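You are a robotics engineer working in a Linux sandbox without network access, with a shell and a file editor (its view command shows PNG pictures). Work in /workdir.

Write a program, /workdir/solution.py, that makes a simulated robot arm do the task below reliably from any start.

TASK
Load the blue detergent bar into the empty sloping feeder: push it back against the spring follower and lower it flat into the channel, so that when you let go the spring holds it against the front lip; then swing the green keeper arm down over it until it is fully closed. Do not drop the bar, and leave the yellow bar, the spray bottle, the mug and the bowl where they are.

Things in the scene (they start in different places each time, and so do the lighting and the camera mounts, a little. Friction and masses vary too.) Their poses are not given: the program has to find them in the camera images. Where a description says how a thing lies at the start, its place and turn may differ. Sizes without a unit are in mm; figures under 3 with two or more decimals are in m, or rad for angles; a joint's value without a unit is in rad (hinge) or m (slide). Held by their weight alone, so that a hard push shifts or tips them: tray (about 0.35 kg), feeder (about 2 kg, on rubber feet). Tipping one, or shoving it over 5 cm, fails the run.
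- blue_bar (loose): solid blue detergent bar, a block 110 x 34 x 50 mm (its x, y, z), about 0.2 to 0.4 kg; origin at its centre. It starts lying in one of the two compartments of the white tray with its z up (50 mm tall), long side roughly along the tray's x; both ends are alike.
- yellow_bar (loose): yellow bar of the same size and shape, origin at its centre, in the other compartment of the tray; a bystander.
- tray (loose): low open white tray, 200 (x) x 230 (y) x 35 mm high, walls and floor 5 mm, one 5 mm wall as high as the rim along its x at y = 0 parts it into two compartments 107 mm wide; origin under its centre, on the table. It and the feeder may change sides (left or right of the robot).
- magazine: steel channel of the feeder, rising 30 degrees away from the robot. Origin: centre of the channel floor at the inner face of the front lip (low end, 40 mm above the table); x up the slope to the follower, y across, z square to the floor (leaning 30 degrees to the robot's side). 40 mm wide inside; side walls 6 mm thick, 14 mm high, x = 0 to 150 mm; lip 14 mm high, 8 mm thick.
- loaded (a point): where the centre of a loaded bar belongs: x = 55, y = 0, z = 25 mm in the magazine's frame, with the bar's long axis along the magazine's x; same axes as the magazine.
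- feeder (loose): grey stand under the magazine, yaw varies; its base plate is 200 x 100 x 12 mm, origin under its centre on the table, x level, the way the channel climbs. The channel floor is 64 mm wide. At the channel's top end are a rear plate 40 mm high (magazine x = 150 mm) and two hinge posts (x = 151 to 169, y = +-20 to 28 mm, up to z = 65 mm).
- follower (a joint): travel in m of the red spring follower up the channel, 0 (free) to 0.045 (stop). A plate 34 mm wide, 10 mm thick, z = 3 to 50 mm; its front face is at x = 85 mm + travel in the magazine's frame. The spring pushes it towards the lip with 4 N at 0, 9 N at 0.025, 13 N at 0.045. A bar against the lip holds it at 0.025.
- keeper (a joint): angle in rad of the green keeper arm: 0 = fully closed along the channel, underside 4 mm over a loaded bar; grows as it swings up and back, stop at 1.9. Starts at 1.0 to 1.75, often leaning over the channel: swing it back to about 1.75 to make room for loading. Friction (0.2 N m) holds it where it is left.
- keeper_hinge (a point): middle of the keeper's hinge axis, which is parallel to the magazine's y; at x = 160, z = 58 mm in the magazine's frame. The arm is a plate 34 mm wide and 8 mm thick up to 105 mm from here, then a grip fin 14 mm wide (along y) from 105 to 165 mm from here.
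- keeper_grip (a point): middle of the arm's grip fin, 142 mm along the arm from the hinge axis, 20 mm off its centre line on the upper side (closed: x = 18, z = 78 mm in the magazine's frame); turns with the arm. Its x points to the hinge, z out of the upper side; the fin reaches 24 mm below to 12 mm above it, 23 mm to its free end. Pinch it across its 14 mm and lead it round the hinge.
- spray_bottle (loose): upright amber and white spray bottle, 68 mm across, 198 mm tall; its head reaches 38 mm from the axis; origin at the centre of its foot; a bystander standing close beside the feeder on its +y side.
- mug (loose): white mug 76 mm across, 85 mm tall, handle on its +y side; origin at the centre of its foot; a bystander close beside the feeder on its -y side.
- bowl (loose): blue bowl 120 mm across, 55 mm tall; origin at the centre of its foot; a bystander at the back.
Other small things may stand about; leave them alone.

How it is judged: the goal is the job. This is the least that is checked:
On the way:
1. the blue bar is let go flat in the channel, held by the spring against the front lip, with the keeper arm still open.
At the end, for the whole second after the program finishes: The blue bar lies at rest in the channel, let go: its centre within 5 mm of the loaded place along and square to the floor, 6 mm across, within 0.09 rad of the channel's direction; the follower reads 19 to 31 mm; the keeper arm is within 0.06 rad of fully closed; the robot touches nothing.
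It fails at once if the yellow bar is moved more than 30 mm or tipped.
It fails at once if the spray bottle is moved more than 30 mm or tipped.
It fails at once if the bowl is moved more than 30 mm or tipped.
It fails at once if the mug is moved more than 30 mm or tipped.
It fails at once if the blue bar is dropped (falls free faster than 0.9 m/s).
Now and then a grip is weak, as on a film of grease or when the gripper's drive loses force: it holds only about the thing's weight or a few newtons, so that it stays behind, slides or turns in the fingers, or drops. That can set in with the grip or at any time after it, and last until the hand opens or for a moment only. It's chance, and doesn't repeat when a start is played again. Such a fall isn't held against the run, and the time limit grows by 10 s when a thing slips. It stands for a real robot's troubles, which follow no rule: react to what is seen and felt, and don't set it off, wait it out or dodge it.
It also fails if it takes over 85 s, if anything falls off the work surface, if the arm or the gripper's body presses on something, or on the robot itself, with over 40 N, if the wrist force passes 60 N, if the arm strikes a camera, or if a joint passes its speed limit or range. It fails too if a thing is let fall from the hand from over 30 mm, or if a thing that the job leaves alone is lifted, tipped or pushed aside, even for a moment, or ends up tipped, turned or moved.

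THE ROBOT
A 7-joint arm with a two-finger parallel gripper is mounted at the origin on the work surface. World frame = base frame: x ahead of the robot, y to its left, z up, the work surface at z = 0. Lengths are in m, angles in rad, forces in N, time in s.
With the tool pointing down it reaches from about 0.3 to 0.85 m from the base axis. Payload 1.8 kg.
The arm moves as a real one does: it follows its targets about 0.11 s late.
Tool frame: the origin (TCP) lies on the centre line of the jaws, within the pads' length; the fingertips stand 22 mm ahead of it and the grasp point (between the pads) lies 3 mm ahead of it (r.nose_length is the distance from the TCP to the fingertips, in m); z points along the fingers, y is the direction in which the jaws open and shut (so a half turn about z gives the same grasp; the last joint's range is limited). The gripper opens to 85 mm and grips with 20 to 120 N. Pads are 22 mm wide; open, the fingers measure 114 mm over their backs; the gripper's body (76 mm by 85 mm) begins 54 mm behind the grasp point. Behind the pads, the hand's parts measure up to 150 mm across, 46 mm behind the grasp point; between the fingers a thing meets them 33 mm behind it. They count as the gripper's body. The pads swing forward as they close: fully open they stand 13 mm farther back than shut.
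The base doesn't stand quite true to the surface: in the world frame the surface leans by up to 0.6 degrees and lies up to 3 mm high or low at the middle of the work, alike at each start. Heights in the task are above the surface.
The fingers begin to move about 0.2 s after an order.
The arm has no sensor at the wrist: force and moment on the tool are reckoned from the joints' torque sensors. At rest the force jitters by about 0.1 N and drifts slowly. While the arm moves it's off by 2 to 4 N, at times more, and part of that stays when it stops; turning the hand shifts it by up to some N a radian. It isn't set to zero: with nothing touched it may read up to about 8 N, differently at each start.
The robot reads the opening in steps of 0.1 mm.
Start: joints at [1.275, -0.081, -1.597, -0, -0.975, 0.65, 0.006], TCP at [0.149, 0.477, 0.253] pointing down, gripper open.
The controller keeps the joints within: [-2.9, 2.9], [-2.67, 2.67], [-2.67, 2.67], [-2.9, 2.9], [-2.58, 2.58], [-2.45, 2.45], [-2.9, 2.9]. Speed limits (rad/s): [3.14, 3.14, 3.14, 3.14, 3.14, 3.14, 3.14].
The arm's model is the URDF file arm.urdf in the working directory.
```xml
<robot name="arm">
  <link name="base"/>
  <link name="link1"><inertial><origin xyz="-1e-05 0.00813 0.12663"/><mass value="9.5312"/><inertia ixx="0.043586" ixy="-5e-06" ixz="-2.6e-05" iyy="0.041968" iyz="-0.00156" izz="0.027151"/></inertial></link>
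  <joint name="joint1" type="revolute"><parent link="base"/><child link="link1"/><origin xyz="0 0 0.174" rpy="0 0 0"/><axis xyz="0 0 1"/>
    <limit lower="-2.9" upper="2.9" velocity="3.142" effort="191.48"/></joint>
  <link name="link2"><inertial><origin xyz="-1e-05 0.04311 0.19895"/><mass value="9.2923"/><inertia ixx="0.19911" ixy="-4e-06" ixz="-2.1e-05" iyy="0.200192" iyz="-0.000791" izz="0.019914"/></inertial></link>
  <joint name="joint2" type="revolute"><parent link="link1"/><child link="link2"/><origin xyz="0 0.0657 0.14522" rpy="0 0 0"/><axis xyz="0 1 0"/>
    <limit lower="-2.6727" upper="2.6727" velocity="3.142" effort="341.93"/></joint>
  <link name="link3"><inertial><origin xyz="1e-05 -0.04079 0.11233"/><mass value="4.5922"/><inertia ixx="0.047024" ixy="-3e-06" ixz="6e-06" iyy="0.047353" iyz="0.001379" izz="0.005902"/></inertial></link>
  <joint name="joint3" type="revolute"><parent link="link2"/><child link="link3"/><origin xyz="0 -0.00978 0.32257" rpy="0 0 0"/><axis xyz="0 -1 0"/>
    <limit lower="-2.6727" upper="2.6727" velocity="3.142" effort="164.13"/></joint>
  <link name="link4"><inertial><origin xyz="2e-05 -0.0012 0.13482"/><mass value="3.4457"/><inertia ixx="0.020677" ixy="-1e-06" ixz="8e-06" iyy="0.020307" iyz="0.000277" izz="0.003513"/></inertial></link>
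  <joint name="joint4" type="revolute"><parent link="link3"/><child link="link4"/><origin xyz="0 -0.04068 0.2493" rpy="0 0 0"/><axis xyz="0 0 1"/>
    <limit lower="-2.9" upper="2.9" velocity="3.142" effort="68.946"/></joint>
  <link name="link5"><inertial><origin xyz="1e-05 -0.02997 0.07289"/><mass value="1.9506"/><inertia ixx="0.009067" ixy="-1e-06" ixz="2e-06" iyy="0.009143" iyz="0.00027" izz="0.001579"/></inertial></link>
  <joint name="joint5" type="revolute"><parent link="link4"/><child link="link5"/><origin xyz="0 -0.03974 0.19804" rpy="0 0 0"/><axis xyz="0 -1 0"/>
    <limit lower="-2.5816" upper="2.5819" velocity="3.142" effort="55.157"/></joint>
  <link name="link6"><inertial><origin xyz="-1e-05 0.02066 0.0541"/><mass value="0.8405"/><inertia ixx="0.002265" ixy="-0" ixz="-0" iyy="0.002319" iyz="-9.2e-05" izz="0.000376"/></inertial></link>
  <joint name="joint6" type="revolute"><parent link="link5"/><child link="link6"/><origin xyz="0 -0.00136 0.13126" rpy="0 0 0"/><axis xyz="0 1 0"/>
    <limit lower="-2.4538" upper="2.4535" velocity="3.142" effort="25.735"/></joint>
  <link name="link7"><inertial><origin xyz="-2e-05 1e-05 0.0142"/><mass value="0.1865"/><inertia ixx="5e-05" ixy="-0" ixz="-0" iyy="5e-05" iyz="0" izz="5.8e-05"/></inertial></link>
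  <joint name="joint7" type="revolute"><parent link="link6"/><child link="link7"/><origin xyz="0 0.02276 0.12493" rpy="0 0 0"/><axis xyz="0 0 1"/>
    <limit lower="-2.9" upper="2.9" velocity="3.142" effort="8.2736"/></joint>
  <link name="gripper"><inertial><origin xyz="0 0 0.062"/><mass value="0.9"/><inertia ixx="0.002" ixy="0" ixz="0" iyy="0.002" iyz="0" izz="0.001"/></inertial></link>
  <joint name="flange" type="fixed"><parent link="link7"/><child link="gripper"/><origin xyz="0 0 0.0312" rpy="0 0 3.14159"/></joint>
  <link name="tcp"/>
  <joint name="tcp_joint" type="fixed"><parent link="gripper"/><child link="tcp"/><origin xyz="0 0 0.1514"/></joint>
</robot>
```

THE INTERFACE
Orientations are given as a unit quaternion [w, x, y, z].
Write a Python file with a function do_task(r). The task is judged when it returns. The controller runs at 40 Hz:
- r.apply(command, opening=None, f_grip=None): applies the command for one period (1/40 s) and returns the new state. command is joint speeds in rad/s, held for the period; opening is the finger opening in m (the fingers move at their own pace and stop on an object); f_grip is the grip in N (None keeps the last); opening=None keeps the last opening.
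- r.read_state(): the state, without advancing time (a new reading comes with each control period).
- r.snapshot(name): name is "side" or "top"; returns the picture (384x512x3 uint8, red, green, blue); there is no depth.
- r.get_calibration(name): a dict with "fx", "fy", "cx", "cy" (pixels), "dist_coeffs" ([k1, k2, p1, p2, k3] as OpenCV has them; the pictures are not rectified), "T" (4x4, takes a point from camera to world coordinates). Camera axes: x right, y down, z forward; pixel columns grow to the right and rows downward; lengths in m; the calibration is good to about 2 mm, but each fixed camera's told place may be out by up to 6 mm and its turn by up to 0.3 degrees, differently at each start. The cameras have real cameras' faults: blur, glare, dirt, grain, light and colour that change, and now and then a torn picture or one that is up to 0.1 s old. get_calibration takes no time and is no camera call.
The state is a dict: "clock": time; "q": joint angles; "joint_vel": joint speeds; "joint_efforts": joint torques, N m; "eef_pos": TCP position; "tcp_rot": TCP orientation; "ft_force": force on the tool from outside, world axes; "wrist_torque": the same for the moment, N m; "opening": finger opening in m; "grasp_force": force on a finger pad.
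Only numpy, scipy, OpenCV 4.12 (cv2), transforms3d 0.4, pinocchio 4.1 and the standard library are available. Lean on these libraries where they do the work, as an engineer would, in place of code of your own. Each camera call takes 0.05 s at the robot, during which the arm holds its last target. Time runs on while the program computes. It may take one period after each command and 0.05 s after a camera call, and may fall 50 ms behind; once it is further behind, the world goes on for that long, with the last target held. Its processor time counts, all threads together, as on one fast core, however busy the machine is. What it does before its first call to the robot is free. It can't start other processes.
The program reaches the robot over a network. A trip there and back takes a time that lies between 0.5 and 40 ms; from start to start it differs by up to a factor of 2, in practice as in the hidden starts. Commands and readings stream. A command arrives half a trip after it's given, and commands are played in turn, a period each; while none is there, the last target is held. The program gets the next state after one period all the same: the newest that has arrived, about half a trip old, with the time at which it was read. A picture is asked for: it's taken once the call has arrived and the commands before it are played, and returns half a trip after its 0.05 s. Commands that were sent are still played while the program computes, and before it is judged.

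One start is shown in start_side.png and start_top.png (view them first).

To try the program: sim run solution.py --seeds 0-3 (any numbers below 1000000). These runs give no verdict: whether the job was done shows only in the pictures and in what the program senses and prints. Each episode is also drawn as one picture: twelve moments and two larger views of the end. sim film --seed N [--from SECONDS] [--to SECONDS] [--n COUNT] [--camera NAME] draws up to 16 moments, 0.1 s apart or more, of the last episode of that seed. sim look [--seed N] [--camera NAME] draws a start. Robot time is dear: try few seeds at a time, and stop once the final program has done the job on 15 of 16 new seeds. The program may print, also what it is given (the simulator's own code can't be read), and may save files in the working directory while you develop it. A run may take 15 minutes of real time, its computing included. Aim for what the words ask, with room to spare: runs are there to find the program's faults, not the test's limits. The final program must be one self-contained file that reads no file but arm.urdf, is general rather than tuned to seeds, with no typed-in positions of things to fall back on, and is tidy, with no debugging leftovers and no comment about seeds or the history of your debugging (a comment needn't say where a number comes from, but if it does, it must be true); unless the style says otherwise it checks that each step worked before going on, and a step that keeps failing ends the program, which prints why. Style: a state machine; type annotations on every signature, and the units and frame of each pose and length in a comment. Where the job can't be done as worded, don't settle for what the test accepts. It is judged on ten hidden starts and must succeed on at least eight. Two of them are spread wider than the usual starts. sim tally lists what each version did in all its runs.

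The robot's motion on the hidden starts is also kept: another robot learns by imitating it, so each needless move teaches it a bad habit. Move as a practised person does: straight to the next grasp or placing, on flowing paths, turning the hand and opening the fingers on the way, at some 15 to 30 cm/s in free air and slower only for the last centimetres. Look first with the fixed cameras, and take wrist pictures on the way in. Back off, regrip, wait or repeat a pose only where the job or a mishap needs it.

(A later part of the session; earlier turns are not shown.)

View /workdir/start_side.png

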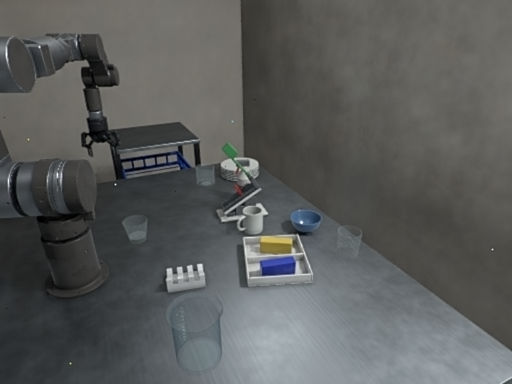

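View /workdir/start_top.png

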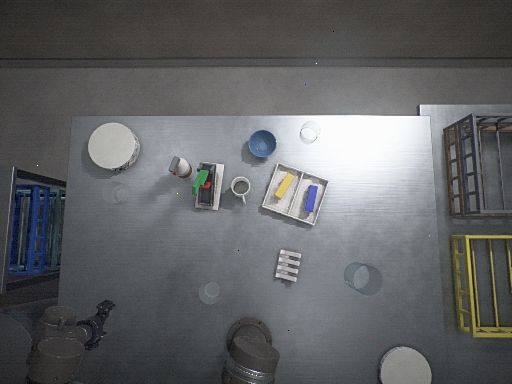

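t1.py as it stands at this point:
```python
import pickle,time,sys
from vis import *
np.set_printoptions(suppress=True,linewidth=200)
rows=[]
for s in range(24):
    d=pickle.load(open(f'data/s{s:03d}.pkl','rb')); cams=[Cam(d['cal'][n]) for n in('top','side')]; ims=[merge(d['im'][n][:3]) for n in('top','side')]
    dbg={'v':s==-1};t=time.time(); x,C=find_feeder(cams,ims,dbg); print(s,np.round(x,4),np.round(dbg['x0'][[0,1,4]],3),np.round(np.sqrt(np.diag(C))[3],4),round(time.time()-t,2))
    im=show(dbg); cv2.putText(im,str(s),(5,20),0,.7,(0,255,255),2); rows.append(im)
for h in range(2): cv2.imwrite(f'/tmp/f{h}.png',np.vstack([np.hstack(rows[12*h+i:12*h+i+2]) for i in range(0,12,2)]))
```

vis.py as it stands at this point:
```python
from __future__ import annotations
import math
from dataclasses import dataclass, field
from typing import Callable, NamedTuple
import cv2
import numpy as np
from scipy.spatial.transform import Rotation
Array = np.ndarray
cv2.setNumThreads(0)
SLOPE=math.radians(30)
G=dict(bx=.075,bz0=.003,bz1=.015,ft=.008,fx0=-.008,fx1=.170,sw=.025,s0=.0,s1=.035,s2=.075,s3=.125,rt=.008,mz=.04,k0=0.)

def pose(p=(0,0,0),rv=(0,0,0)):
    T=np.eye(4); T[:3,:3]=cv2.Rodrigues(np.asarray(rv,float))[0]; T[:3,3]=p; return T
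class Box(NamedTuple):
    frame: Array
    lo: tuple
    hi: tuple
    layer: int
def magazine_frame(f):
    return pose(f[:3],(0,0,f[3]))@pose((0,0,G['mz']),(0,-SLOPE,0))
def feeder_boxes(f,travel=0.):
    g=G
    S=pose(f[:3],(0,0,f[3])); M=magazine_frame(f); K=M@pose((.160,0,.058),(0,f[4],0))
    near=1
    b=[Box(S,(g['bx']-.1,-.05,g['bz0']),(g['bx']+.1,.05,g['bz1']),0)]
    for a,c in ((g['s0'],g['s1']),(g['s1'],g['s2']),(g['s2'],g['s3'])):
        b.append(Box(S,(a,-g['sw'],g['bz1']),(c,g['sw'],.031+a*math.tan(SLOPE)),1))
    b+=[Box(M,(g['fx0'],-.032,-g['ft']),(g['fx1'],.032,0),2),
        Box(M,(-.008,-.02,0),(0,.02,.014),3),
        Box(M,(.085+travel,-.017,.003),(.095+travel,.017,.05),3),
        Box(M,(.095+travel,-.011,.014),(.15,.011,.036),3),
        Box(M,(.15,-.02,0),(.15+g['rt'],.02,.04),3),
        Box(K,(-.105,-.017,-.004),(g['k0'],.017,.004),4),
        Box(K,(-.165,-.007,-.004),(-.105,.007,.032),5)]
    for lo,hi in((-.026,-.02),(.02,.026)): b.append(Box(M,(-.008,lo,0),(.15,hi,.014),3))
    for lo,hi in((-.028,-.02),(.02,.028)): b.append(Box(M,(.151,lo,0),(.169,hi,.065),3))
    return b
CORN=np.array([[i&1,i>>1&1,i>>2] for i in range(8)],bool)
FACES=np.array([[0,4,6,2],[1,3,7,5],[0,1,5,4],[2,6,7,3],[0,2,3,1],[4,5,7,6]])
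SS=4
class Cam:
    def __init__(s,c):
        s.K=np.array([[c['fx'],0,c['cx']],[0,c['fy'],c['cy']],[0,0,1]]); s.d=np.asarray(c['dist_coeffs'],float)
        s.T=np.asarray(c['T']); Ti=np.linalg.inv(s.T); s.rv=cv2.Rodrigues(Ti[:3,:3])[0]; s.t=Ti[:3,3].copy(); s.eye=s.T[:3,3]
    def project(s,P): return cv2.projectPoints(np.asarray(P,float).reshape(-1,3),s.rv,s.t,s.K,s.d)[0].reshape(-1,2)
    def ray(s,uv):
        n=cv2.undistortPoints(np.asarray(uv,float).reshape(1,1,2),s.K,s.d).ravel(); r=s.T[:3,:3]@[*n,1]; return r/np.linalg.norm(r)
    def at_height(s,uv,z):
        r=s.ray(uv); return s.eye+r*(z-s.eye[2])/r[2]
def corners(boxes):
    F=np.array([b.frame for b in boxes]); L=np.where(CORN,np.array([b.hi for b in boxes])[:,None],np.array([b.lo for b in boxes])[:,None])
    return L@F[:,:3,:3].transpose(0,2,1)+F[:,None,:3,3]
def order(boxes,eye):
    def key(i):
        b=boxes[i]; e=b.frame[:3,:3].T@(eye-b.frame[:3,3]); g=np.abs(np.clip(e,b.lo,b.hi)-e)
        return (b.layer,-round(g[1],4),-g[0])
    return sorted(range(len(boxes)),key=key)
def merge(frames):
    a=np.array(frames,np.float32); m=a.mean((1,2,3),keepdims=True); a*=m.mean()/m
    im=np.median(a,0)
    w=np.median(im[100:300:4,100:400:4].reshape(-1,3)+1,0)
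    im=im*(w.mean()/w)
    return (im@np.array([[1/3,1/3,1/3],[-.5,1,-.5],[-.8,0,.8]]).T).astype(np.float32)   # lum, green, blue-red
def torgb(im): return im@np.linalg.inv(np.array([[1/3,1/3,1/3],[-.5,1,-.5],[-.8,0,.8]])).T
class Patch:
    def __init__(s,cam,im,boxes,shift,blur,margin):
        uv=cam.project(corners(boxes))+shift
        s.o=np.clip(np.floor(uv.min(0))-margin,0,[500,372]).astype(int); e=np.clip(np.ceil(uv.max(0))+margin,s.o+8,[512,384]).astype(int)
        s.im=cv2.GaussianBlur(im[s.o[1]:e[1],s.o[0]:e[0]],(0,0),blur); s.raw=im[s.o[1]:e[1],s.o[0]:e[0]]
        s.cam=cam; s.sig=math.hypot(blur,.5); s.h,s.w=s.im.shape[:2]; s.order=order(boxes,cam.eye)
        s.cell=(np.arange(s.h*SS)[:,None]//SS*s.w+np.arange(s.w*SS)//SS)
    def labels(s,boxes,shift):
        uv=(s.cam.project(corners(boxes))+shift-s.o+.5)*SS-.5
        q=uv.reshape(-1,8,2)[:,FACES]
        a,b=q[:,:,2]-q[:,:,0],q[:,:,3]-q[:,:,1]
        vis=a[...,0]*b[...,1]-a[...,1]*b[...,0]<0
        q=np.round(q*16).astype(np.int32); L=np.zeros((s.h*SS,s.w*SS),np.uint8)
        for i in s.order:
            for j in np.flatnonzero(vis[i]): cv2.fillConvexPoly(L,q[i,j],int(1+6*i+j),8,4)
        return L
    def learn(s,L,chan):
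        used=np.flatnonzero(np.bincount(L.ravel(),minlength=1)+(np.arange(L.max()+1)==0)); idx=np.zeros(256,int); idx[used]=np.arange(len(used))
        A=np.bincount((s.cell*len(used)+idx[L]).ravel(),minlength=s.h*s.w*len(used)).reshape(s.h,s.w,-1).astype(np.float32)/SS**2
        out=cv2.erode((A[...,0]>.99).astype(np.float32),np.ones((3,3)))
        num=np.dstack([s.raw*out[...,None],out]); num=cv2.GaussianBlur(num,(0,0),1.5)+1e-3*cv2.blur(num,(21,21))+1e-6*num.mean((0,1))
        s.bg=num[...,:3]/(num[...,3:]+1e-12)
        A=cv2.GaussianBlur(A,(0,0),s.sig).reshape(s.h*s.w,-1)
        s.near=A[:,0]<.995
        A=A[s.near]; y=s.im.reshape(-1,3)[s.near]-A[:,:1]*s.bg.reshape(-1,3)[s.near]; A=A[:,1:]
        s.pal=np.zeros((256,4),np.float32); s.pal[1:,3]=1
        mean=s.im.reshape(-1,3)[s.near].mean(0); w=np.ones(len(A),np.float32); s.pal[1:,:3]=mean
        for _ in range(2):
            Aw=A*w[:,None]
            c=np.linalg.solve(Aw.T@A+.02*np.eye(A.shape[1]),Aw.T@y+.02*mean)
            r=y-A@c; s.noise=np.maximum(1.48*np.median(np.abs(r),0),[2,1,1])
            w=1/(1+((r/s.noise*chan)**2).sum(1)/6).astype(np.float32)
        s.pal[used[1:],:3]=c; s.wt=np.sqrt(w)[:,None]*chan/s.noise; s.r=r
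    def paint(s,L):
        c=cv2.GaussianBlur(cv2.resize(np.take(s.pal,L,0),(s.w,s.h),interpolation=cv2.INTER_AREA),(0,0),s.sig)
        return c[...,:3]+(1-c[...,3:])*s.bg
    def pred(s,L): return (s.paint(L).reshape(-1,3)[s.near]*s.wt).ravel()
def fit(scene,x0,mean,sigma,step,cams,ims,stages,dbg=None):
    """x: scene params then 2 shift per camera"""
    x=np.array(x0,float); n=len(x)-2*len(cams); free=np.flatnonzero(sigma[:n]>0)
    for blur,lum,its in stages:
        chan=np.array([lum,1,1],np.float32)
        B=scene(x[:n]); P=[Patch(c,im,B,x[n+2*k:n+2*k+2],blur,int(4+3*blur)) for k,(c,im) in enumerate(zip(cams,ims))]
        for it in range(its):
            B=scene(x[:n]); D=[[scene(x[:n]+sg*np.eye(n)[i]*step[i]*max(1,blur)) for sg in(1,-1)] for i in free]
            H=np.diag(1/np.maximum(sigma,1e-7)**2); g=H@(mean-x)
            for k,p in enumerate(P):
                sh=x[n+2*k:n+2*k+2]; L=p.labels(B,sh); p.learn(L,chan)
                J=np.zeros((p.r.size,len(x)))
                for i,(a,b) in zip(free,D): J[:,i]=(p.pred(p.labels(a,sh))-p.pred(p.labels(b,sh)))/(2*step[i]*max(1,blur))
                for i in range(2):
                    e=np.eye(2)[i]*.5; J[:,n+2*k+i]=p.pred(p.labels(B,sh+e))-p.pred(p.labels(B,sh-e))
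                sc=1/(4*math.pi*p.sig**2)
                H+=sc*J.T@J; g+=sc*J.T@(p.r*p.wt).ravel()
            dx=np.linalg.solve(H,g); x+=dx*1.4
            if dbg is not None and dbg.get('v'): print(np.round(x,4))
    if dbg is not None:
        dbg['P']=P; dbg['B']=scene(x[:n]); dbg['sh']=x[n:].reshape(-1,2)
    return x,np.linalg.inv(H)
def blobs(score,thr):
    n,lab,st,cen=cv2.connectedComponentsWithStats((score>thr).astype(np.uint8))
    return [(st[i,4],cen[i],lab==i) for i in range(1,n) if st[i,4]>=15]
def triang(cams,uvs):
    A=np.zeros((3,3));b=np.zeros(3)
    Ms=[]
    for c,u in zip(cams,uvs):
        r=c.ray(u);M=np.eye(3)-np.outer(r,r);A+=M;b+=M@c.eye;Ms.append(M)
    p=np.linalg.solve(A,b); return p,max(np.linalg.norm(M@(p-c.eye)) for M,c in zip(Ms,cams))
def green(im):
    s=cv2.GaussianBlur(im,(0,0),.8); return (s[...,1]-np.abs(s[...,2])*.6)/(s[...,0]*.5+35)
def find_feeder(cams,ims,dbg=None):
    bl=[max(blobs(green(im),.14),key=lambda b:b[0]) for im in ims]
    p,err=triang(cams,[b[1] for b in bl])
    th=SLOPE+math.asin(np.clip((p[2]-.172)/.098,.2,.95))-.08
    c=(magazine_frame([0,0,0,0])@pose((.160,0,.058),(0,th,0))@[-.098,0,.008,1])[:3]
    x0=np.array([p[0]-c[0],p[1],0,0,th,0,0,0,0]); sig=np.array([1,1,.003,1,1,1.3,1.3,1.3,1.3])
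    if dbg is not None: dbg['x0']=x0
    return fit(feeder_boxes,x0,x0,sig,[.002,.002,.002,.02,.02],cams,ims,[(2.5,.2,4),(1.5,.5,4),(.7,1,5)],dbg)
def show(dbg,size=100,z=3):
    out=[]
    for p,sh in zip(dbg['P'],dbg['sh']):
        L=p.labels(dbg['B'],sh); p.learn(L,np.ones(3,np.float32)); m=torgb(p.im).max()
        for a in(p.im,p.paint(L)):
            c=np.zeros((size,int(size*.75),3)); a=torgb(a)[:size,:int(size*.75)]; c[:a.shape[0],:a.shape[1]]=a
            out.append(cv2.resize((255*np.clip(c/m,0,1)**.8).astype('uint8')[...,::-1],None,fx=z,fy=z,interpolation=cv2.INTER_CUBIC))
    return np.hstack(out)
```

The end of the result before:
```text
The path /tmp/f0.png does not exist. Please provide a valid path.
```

```bash
cd /workdir; sed -i 's/q=np.round(q\*16).astype(np.int32)/q=np.round(q*16).astype(np.int32,order="C")/' vis.py; OMP_NUM_THREADS=1 python t1.py
```

View /tmp/f0.png

```text
0 [ 0.4736 -0.1483  0.0057 -0.05    1.5562 -1.4373 -0.4774  0.6774  1.2561] [ 0.466 -0.146  1.697] 0.0048 0.34
1 [ 0.5274  0.2455 -0.0023  0.1996  1.1513  0.1615  0.8763  2.6896  1.5886] [0.523 0.252 1.245] 0.0034 0.28
2 [ 0.4428 -0.2158  0.0044 -0.2853  1.0966  1.1039 -0.1107  0.5078  1.0636] [ 0.448 -0.229  1.1  ] 0.0019 0.37
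3 [ 0.4713  0.2682 -0.0026  0.0547  1.0295 -0.1428  0.3519  0.5143  1.2271] [0.468 0.272 1.057] 0.002 0.29
4 [ 0.4723 -0.2915  0.001  -0.2527  1.2981 -1.0163 -0.7761  0.5564 -0.2245] [ 0.472 -0.299  1.325] 0.0024 0.4
5 [ 0.3843  0.3137  0.0006 -0.1173  1.6571  1.381  -0.7689  0.3494 -0.225 ] [0.377 0.293 1.697] 0.0033 0.32
6 [ 0.4893 -0.1236 -0.0024 -0.0919  1.1169  0.6114  0.6384 -0.2244 -2.0921] [ 0.481 -0.125  1.246] 0.0021 0.35
7 [ 0.3683  0.246  -0.0021 -0.1503  1.5143  0.8035  0.4634  0.7697  0.2781] [0.36  0.229 1.633] 0.0028 0.32
8 [ 0.4276 -0.2202  0.0093  0.2017  1.4529  0.9564 -0.6256  1.9375  3.2664] [ 0.424 -0.209  1.547] 0.0022 0.39
9 [ 0.4168  0.2281  0.0004  0.2322  1.6997  1.8563 -0.8799 -0.8138  1.0415] [0.414 0.241 1.697] 0.0044 0.3
10 [ 0.4203 -0.3145  0.0031 -0.2096  1.2845  1.3177 -2.1591  2.6525 -0.3884] [ 0.42  -0.325  1.387] 0.0023 0.39
11 [ 0.3577 -0.2729  0.0088 -0.1066  1.7047 -2.5766  0.8688  1.2894 -0.9866] [ 0.353 -0.275  1.697] 0.0043 0.41
12 [ 0.3375  0.3376 -0.004  -0.2333  1.285  -2.0316 -1.3237 -1.356  -1.0383] [0.34  0.33  1.282] 0.0029 0.3
13 [ 0.4844  0.2388 -0.0005 -0.1205  1.7315 -0.3037 -0.6316  0.7691  0.7846] [0.484 0.236 1.697] 0.0047 0.3
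14 [ 0.3965  0.1533 -0.0025  0.2453  1.1141  1.801  -1.082   1.8603  1.1641] [0.407 0.16  1.06 ] 0.0015 0.3
15 [ 0.4449 -0.2561  0.0006 -0.2674  1.1922  0.243   2.0812 -1.3814  0.9037] [ 0.445 -0.266  1.148] 0.0026 0.37
16 [ 0.5006  0.2371  0.0016 -0.0797  1.633   0.7398  0.1103  0.4456  1.2627] [0.493 0.223 1.697] 0.0039 0.31
17 [ 0.5217 -0.2295 -0.0064 -0.0516  1.414   2.4208 -0.4411  0.5353  0.2176] [ 0.515 -0.235  1.521] 0.0027 0.36
18 [ 0.5113  0.3401 -0.0018 -0.1653  1.6192 -0.665  -0.7651 -0.2432  0.0632] [0.505 0.323 1.697] 0.0043 0.29
19 [ 0.434   0.3441  0.0003 -0.1491  1.313  -2.8888 -0.4232  0.1607 -0.1134] [0.433 0.342 1.383] 0.0036 0.3
20 [ 0.3969  0.2142 -0.0015  0.0286  1.6944  1.3709  0.3298 -0.4012  1.0167] [0.392 0.21  1.697] 0.003 0.3
21 [ 0.4796 -0.2767 -0.0041 -0.0403  1.3345  1.3183  0.689  -2.5236  1.2655] [ 0.474 -0.28   1.337] 0.0029 0.41
22 [0.5072 0.2413 0.0022 0.0971 1.6412 0.2514 0.7398 0.2566 0.1929] [0.496 0.24  1.697] 0.005 0.3
23 [ 0.4208 -0.2902  0.0062 -0.2221  1.4957 -1.1307 -1.4815  0.0251  1.526 ] [ 0.42  -0.3    1.532] 0.0025 0.42
```

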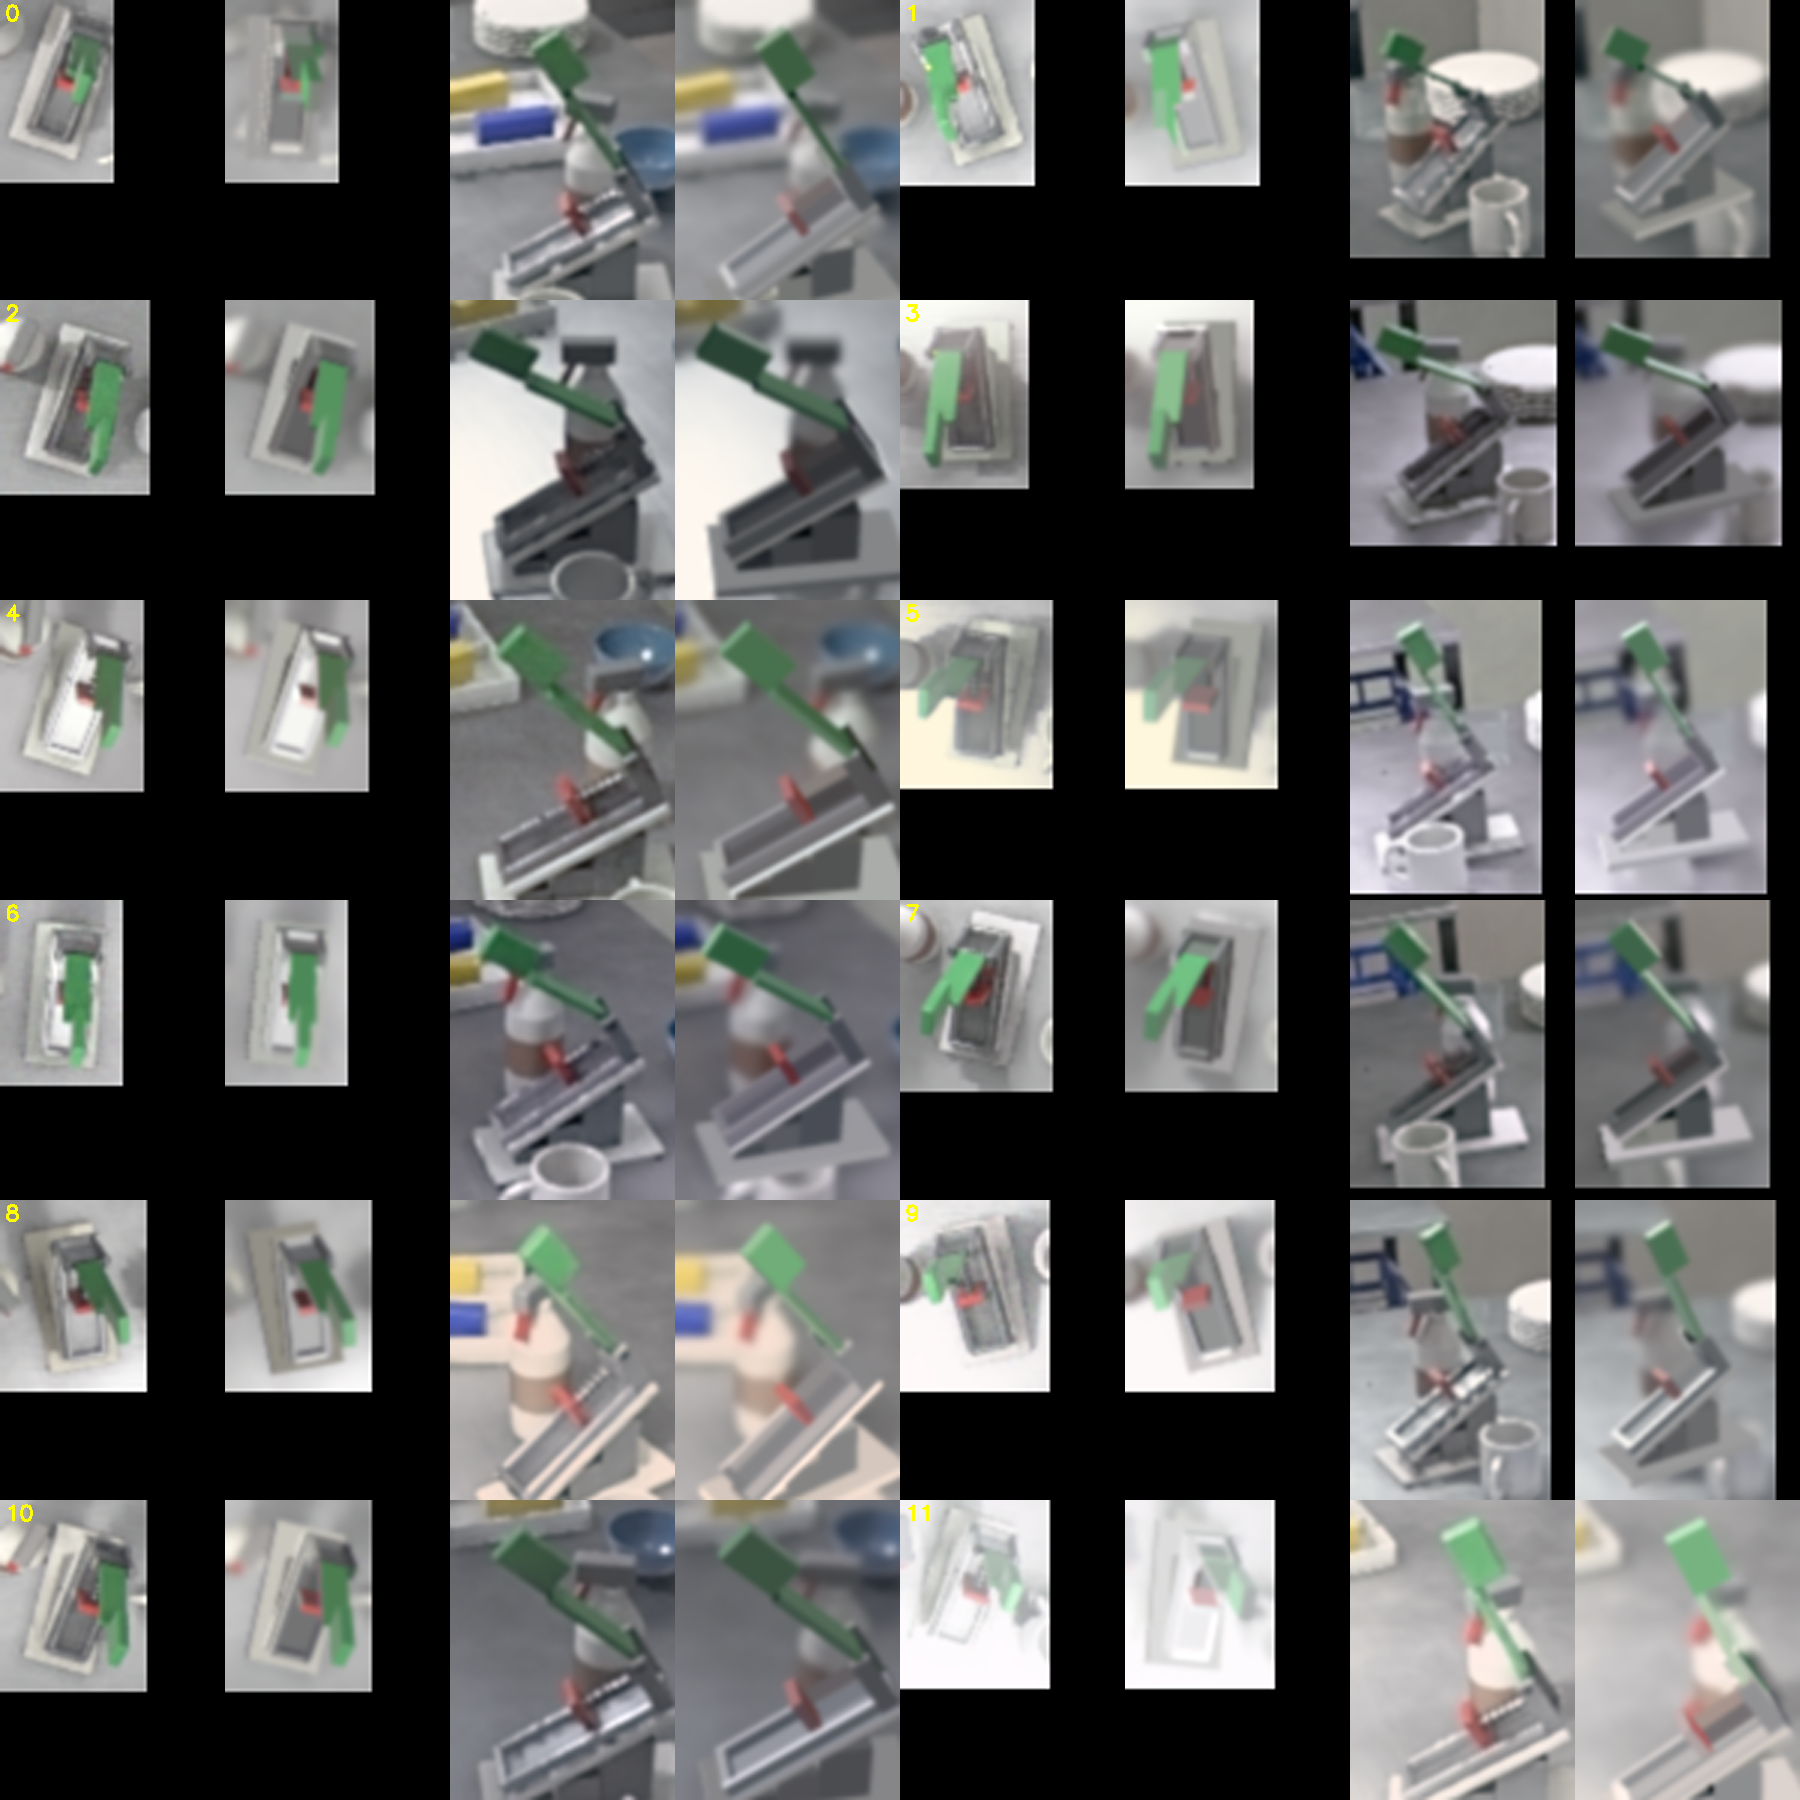

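```bash
cd /workdir; python - <<'E'
s=open('vis.py').read()
s=s.replace("    layer: int\n","    layer: int\n    paint: int=0\n")
s=s.replace("(.095+travel,.017,.05),3)","(.095+travel,.017,.05),3,2)").replace("(g['k0'],.017,.004),4)","(g['k0'],.017,.004),4,1)").replace("(-.105,.007,.032),5)","(-.105,.007,.032),5,1)")
s=s.replace("def __init__(s,cam,im,boxes,shift,blur,margin):","def __init__(s,cam,im,boxes,shift,blur,margin,flat):\n        s.flat=flat")
s=s.replace("int(1+6*i+j),8,4)","boxes[i].paint if s.flat else int(1+6*i+j),8,4)")
s=s.replace("        A=cv2.GaussianBlur(A,(0,0),s.sig)","        if s.flat: s.bg*=0\n        A=cv2.GaussianBlur(A,(0,0),s.sig)")
s=s.replace("w=1/(1+","if s.flat: s.noise=np.full(3,8.)\n            w=1/(1+")
s=s.replace("s.r=r\n","s.r=r; s.A=A*np.sqrt(w)[:,None]; s.cost=np.log1p(((r/s.noise*chan)**2).sum(1)/6).sum()\n")
s=s.replace("stages,dbg=None):","stages,dbg=None,flat=False):").replace("int(4+3*blur))","int(4+3*blur),flat)")
s=s.replace("                sc=1/","                Jc=J.reshape(len(p.A),-1); J=(Jc-p.A@np.linalg.solve(p.A.T@p.A+.02*np.eye(p.A.shape[1]),p.A.T@Jc)).reshape(J.shape)\n                sc=1/")
s=s.replace("x+=dx*1.4","x+=dx*1.2")
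s=s.replace("""    return fit(feeder_boxes,x0,x0,sig,[.002,.002,.002,.02,.02],cams,ims,[(2.5,.2,4),(1.5,.5,4),(.7,1,5)],dbg)""",
"""    st=[.002,.002,.002,.02,.02]
    x,_=fit(feeder_boxes,x0,x0,sig,st,cams,[tints(i) for i in ims],[(2,1,4),(1,1,3)],dbg,True)
    if dbg is not None: dbg['x0']=x
    return fit(feeder_boxes,x,x0,sig,st,cams,ims,[(1.2,.5,3),(.6,1,5)],dbg)
def tints(im):
    s=cv2.GaussianBlur(im,(0,0),.5); n=150/(s[...,0]*.5+35)
    g=(s[...,1]-np.abs(s[...,2])*.3)*n; r=(-s[...,2]*.6-s[...,1]*1.0-np.abs(s[...,2]*.6-s[...,1]*1.0)*.5)*n
    return np.dstack([0*g,np.clip(g-3,0,None),np.clip(r-3,0,None)]).astype(np.float32)""")
open('vis.py','w').write(s)
E
sed -i "s/\[\[0,1,4\]\]/[[0,1,3,4]]/" t1.py; OMP_NUM_THREADS=1 python t1.py
```

View /tmp/f0.png

```text
0 [ 0.4897 -0.1282  0.0014 -0.345   1.5215  0.2204 -0.5742 -0.5776  1.0476] [ 0.488 -0.128 -0.278  1.522] 0.0031 0.36
1 [ 0.535   0.2377 -0.0056  0.3144  1.1393 -0.4253  0.388   1.6581  1.0539] [0.541 0.239 0.306 1.136] 0.0022 0.31
2 [ 0.4413 -0.2122  0.0028 -0.2874  1.0992  2.1712 -0.3952  1.1951  1.095 ] [ 0.444 -0.216 -0.288  1.099] 0.0022 0.38
3 [ 0.4691  0.2655 -0.0003  0.0572  1.0312 -0.6648 -0.4186  0.9635  1.5732] [0.472 0.268 0.061 1.06 ] 0.0025 0.31
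4 [ 0.4792 -0.2846 -0.0012 -0.2921  1.2747  1.1265  0.9359  0.14    0.263 ] [ 0.478 -0.286 -0.302  1.269] 0.0022 0.41
5 [ 0.3836  0.3261 -0.0071 -0.1559  1.6663  3.643  -1.7915  1.0037 -1.2402] [ 0.387  0.321 -0.181  1.663] 0.0034 0.31
6 [ 0.488  -0.1226 -0.0019 -0.0885  1.1191  0.8635  0.3799  0.1573 -1.7825] [ 0.49  -0.121 -0.075  1.117] 0.0024 0.34
7 [ 0.3764  0.2444 -0.0036 -0.2168  1.4747 -0.1894 -0.0527 -0.6319 -0.4714] [ 0.377  0.243 -0.186  1.493] 0.0031 0.32
8 [ 0.4347 -0.2175  0.0061  0.2079  1.4611  2.0274  1.0348  0.3955  3.9881] [ 0.436 -0.226  0.214  1.457] 0.002 0.4
9 [ 0.4197  0.2285 -0.0046  0.2358  1.7006  1.6573 -1.9407 -1.6097  0.2236] [0.417 0.228 0.229 1.708] 0.0045 0.33
10 [ 0.4269 -0.3168  0.0031 -0.2553  1.2682  0.8929 -0.5408  0.6642 -0.8399] [ 0.431 -0.31  -0.239  1.265] 0.0018 0.42
11 [ 0.369  -0.2489  0.0124 -0.2909  1.656  -1.1243 -0.9398  2.4159  0.7963] [ 0.37  -0.261 -0.114  1.687] 0.0029 0.41
12 [ 0.3353  0.3457 -0.0077 -0.2267  1.3132  0.3205 -1.6285 -1.0731 -0.8241] [ 0.338  0.345 -0.215  1.326] 0.0027 0.32
13 [ 0.4902  0.2455 -0.0015 -0.157   1.7202  1.6181 -1.2819  0.167   1.1642] [ 0.49   0.244 -0.157  1.739] 0.0046 0.31
14 [ 0.3946  0.1558 -0.0061  0.2569  1.1241  2.6562 -1.1449  2.4992  0.8412] [0.404 0.151 0.254 1.127] 0.0017 0.31
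15 [ 0.4312 -0.2562 -0.0014 -0.3264  1.2094 -0.3437 -0.8311  1.1951 -0.34  ] [ 0.438 -0.258 -0.297  1.206] 0.0021 0.39
16 [ 0.5165  0.2385  0.0033 -0.1123  1.5112  0.6556 -0.9389  0.7497  0.4286] [ 0.515  0.24  -0.131  1.54 ] 0.0036 0.31
17 [ 0.5373 -0.2322 -0.0004 -0.0908  1.2763  2.034   0.4644  2.9454  1.1299] [ 0.541 -0.233 -0.092  1.287] 0.0019 0.37
18 [ 0.5316  0.3551 -0.0052 -0.2859  1.4722  2.0603 -1.2653  0.4536 -1.8826] [ 0.536  0.358 -0.241  1.474] 0.0026 0.31
19 [ 0.4378  0.3625 -0.0053 -0.3213  1.2821 -0.0093 -2.1805  0.9935 -0.9121] [ 0.445  0.36  -0.297  1.295] 0.0029 0.32
20 [ 0.3991  0.2147 -0.0052  0.0264  1.6937  1.187   0.8806 -0.8595  0.4703] [ 0.395  0.218 -0.057  1.693] 0.003 0.31
21 [ 0.4768 -0.2684 -0.0056 -0.2925  1.3326  0.822  -0.4717 -1.3133  0.2307] [ 0.476 -0.269 -0.292  1.336] 0.0024 0.39
22 [ 0.5173  0.2484 -0.0071  0.1011  1.6025  1.2406  0.2294 -0.5209 -1.468 ] [0.514 0.246 0.041 1.615] 0.0045 0.31
23 [ 0.4267 -0.2863  0.006  -0.2708  1.4756  0.0263 -0.1504 -0.8221  1.913 ] [ 0.429 -0.281 -0.284  1.483] 0.0023 0.4
```

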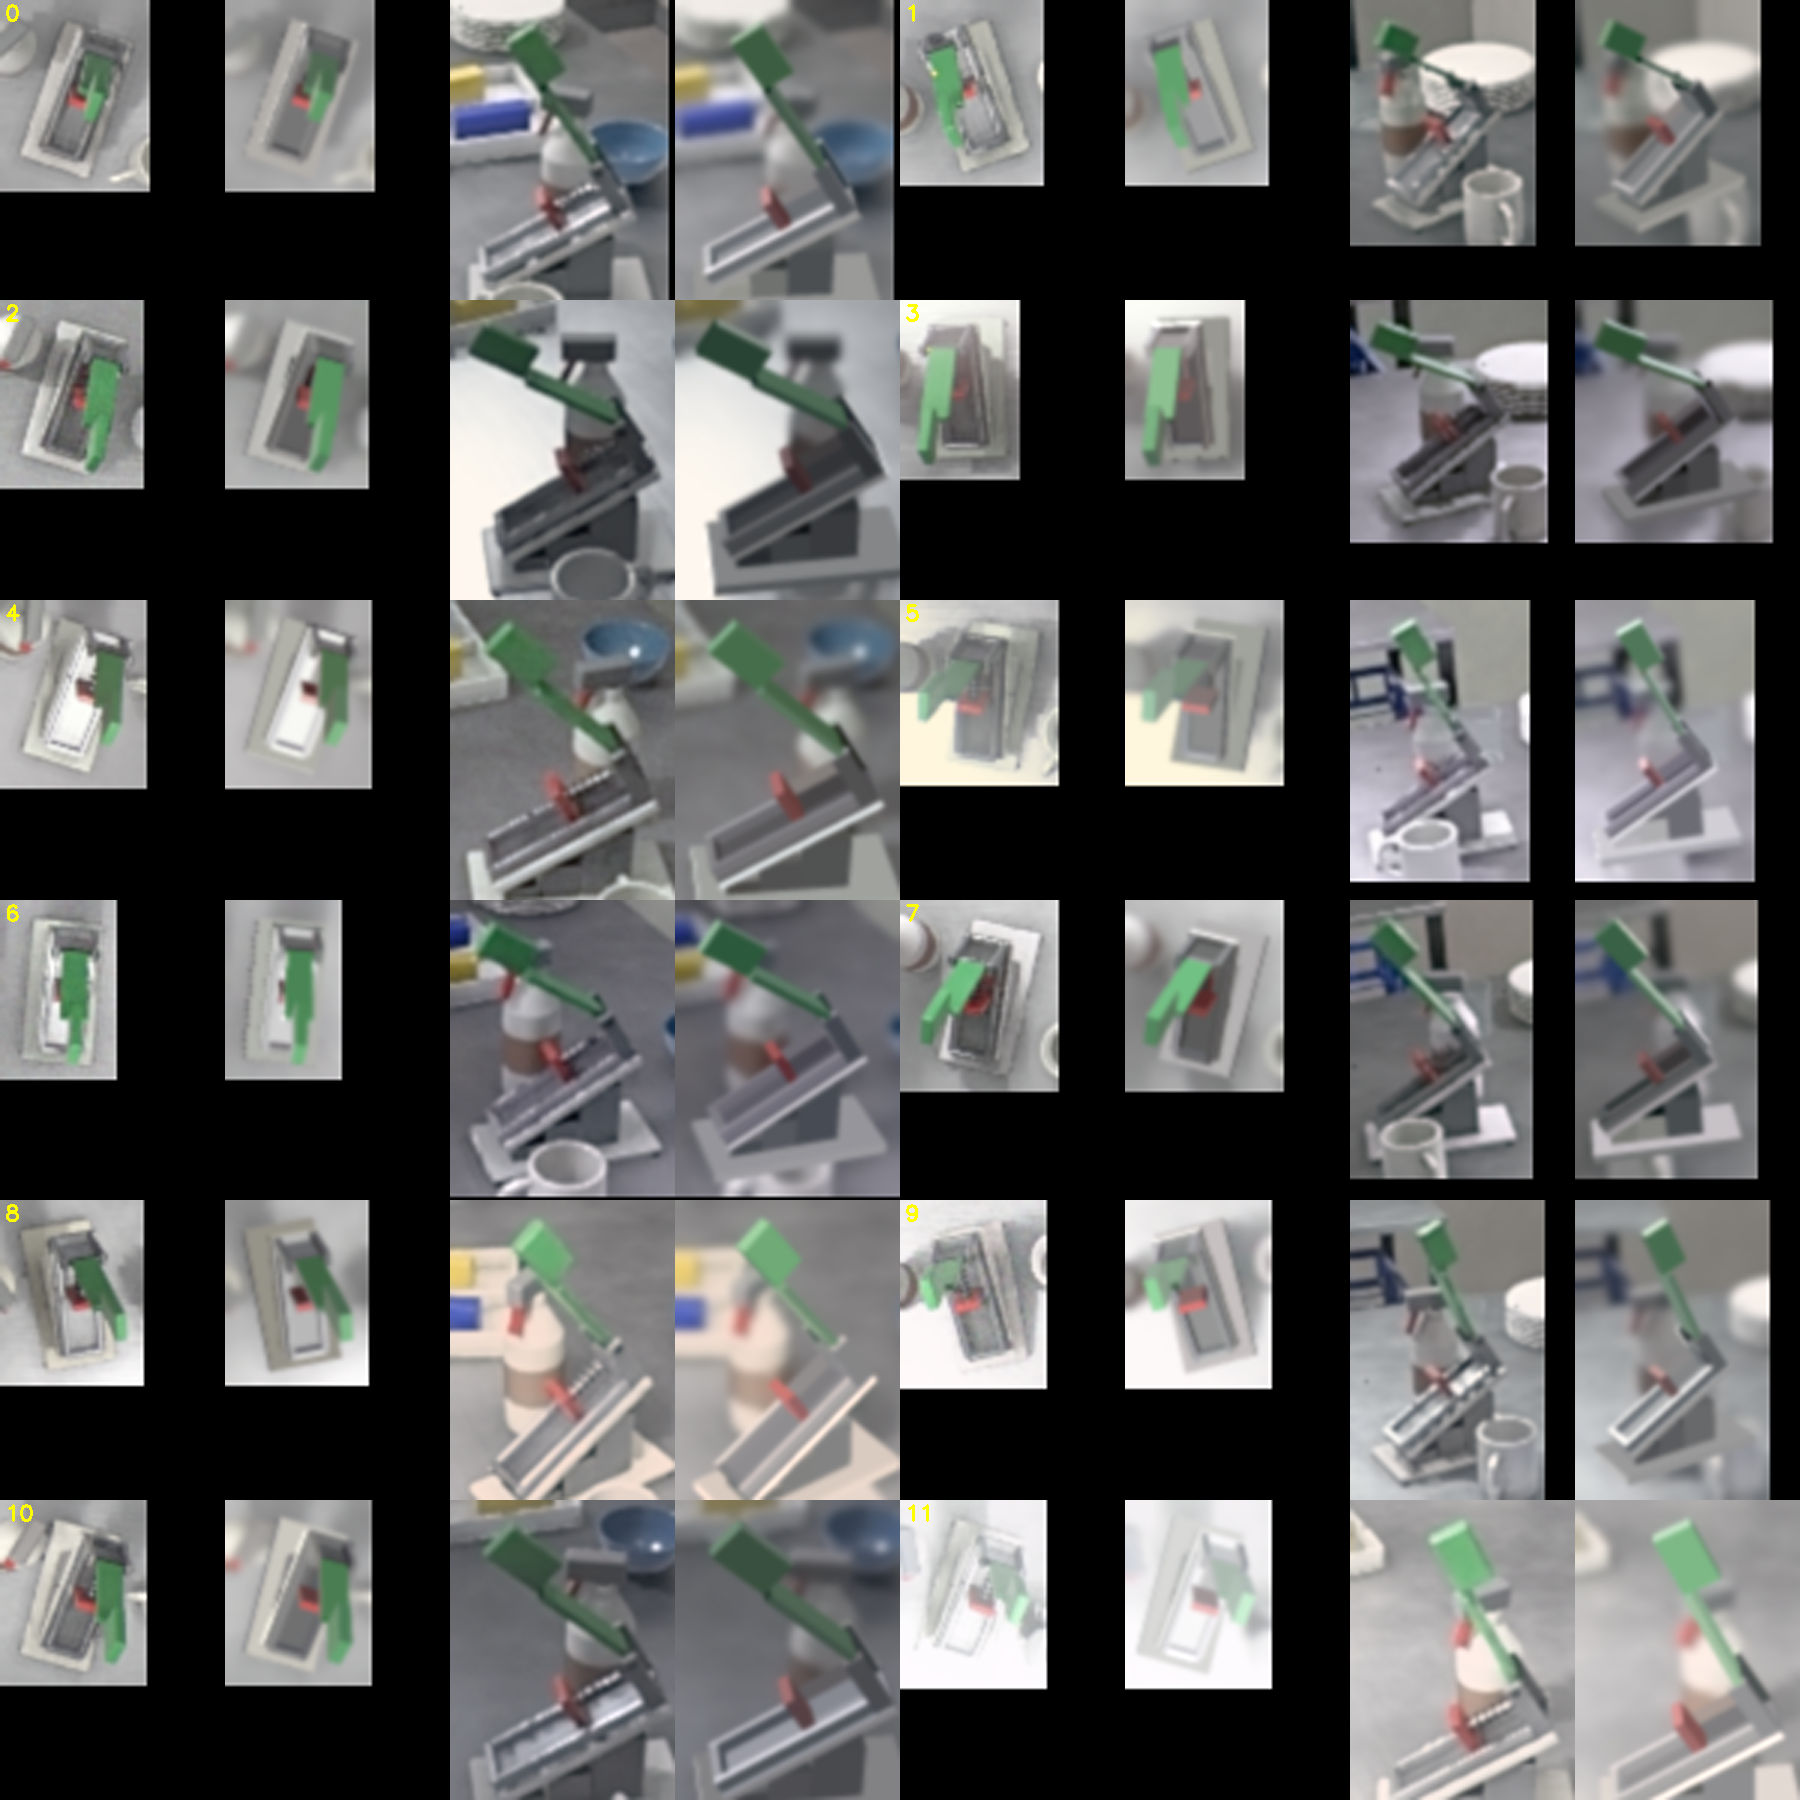

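```bash
cd /workdir; cat > t2.py <<'E'
import pickle,time,sys,vis
from vis import *
from multiprocessing import Pool
np.set_printoptions(suppress=True,linewidth=220)
keys=['bx','bz0','bz1','ft','fx0','fx1','sw','s0','s1','s2','s3','rt','k0']
def job(a):
    s,g0=a; G.update(g0)
    d=pickle.load(open(f'data/s{s:03d}.pkl','rb')); cams=[Cam(d['cal'][n]) for n in('top','side')]; ims=[merge(d['im'][n]) for n in('top','side')]
    x,C=find_feeder(cams,ims)
    def sc(x):
        G.update(zip(keys,x[7:])); T=pose(x[:3])@pose(rv=(x[5],x[6],0))@pose(-x[:3])
        return [b._replace(frame=T@b.frame) for b in feeder_boxes(x[:5])]
    x0=np.r_[x[:5],0,0,[g0[k] for k in keys],x[5:]]; m=x0.copy(); m[-4:]=0; m[2]=0
    sig=np.r_[1,1,.001,1,1,.03,.03,[.004]*len(keys),[1.3]*4]
    y,C=fit(sc,x0,m,sig,[.002]*3+[.02]*4+[.002]*len(keys),cams,ims,[(.6,1,8)])
    return y
g=dict(G)
for it in range(3):
    Y=np.array(Pool(4).map(job,[(s,g) for s in range(24)]))
    g.update(zip(keys,np.median(Y[:,7:-4],0))); print({k:round(float(v)*1000,1) for k,v in g.items()}); print(np.round(Y[:,7:-4].std(0)*1000,1))
    print(np.round(np.median(Y[:,[2,5,6,-4,-3,-2,-1]],0),4),np.round(Y[:,[2,5,6,-4,-3,-2,-1]].std(0),4))
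print(np.round(Y[:,[0,1,2,3,4,5,6,-4,-3,-2,-1]],4))
E
OMP_NUM_THREADS=1 python t2.py
```

```text
{'bx': 74.8, 'bz0': 4.5, 'bz1': 10.0, 'ft': 10.8, 'fx0': -9.4, 'fx1': 167.5, 'sw': 34.0, 's0': -3.0, 's1': 36.7, 's2': 80.0, 's3': 128.6, 'rt': 9.0, 'mz': 40.0, 'k0': -5.6}
[2.6 3.1 2.3 2.5 3.8 2.1 5.9 5.8 3.7 6.6 3.7 4.2 2.8]
[-0.0006 -0.0077 -0.0027  0.939  -0.1282  0.0365  0.4445] [0.0012 0.0053 0.0089 1.513  1.3283 1.802  1.4185]
{'bx': 74.5, 'bz0': 4.4, 'bz1': 9.7, 'ft': 11.4, 'fx0': -9.6, 'fx1': 167.2, 'sw': 35.9, 's0': -5.8, 's1': 39.2, 's2': 81.5, 's3': 128.3, 'rt': 9.3, 'mz': 40.0, 'k0': -6.2}
[2.7 3.3 2.6 2.1 2.1 2.2 5.8 7.6 3.6 5.7 3.2 3.5 2.7]
[-0.0006 -0.0065 -0.0002  1.1997  0.0924 -0.744  -0.0156] [0.0014 0.0048 0.0088 1.4299 1.0791 1.9692 1.3525]
{'bx': 74.7, 'bz0': 4.0, 'bz1': 10.1, 'ft': 11.3, 'fx0': -9.4, 'fx1': 167.2, 'sw': 39.9, 's0': -6.8, 's1': 39.4, 's2': 82.1, 's3': 128.2, 'rt': 9.5, 'mz': 40.0, 'k0': -6.5}
[2.6 3.3 2.5 1.9 2.3 2.2 5.5 7.5 3.7 5.6 3.3 3.7 2.7]
[-0.0006 -0.0085  0.0001  0.9424 -0.5135 -0.2837  0.0196] [0.0014 0.0039 0.0093 1.6315 1.3097 1.5876 1.3937]
[[ 0.4896 -0.1364 -0.0018 -0.3353  1.5247 -0.0144 -0.0008 -0.9635 -0.6046 -1.3403 -0.59  ]
 [ 0.5465  0.2313 -0.0007  0.3121  1.1206 -0.0141 -0.004  -1.4135  2.8846 -1.0054  1.9632]
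 [ 0.4527 -0.2079  0.0004 -0.2844  1.1044 -0.0017 -0.0167  3.5374  1.8705 -1.4488  1.536 ]
 [ 0.4742  0.257  -0.0006  0.0493  1.0059 -0.012   0.0009 -2.5706  0.2569 -1.0427  0.3658]
 [ 0.4764 -0.2875 -0.0003 -0.2889  1.2665 -0.0057  0.0014  0.7408 -0.0899  0.6294 -0.4004]
 [ 0.3834  0.3195 -0.0025 -0.1504  1.6426 -0.004   0.02    2.3258 -1.0884 -0.216  -1.2439]
 [ 0.4897 -0.1232  0.0003 -0.0835  1.1273 -0.0119 -0.016   1.4247 -0.1368  0.5399 -0.7757]
 [ 0.3707  0.2389 -0.0021 -0.2017  1.4516 -0.0095  0.0137 -0.5862 -1.3948 -0.6821 -1.6913]
 [ 0.4289 -0.2157  0.0034  0.2156  1.4571 -0.0069  0.0044  3.302  -0.5266  2.4034  3.1497]
 [ 0.4228  0.2229  0.0001  0.2055  1.6987 -0.0118  0.0005  0.5575 -1.1143 -2.8388  0.9454]
 [ 0.431  -0.3189 -0.0002 -0.2499  1.2712 -0.0087 -0.0054  1.144   0.2917 -0.5049 -1.6855]
 [ 0.3755 -0.2425  0.0009 -0.3221  1.6539 -0.0045  0.0003  1.6989  0.6294  1.0816 -1.7172]
 [ 0.3425  0.3365 -0.0009 -0.2373  1.3145 -0.0038 -0.0081 -1.641  -0.3317 -3.0923  0.1762]
 [ 0.4915  0.2395 -0.0001 -0.1708  1.7318 -0.0102 -0.0074  0.385  -1.1247 -0.5973  0.7742]
 [ 0.399   0.1512 -0.0004  0.2583  1.1041 -0.0089 -0.0001  1.9626 -0.5004  1.2038  1.64  ]
 [ 0.4397 -0.251  -0.0001 -0.3213  1.2095 -0.0073 -0.0031  1.5405  1.1448 -0.5052  1.655 ]
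 [ 0.514   0.2407 -0.0018 -0.1117  1.5237 -0.0083 -0.0059  1.5386 -1.9789  1.685  -0.8256]
 [ 0.5359 -0.2342 -0.001  -0.095   1.2894 -0.0047 -0.0114  1.7063 -0.4116  3.346   0.6582]
 [ 0.531   0.346  -0.004  -0.2886  1.4727 -0.006  -0.002  -0.0108 -1.6062  0.1176 -2.1507]
 [ 0.4368  0.3509 -0.0009 -0.3198  1.2535 -0.005   0.0165 -2.5355 -1.974   0.0463 -1.5232]
 [ 0.4019  0.2072 -0.0019  0.0248  1.6855 -0.0143  0.0005  0.1193  1.4553 -1.7683  0.3287]
 [ 0.4702 -0.2646 -0.0009 -0.2928  1.3106  0.0004  0.0165  1.7613 -1.7072  1.1434  1.6365]
 [ 0.5128  0.2397 -0.0006  0.1013  1.5994 -0.0095  0.0025 -0.1905 -0.8402 -0.3514 -1.1237]
 [ 0.4159 -0.2827 -0.0001 -0.2718  1.4769 -0.0109  0.0052  2.2137 -2.922   2.7953 -0.137 ]]
```

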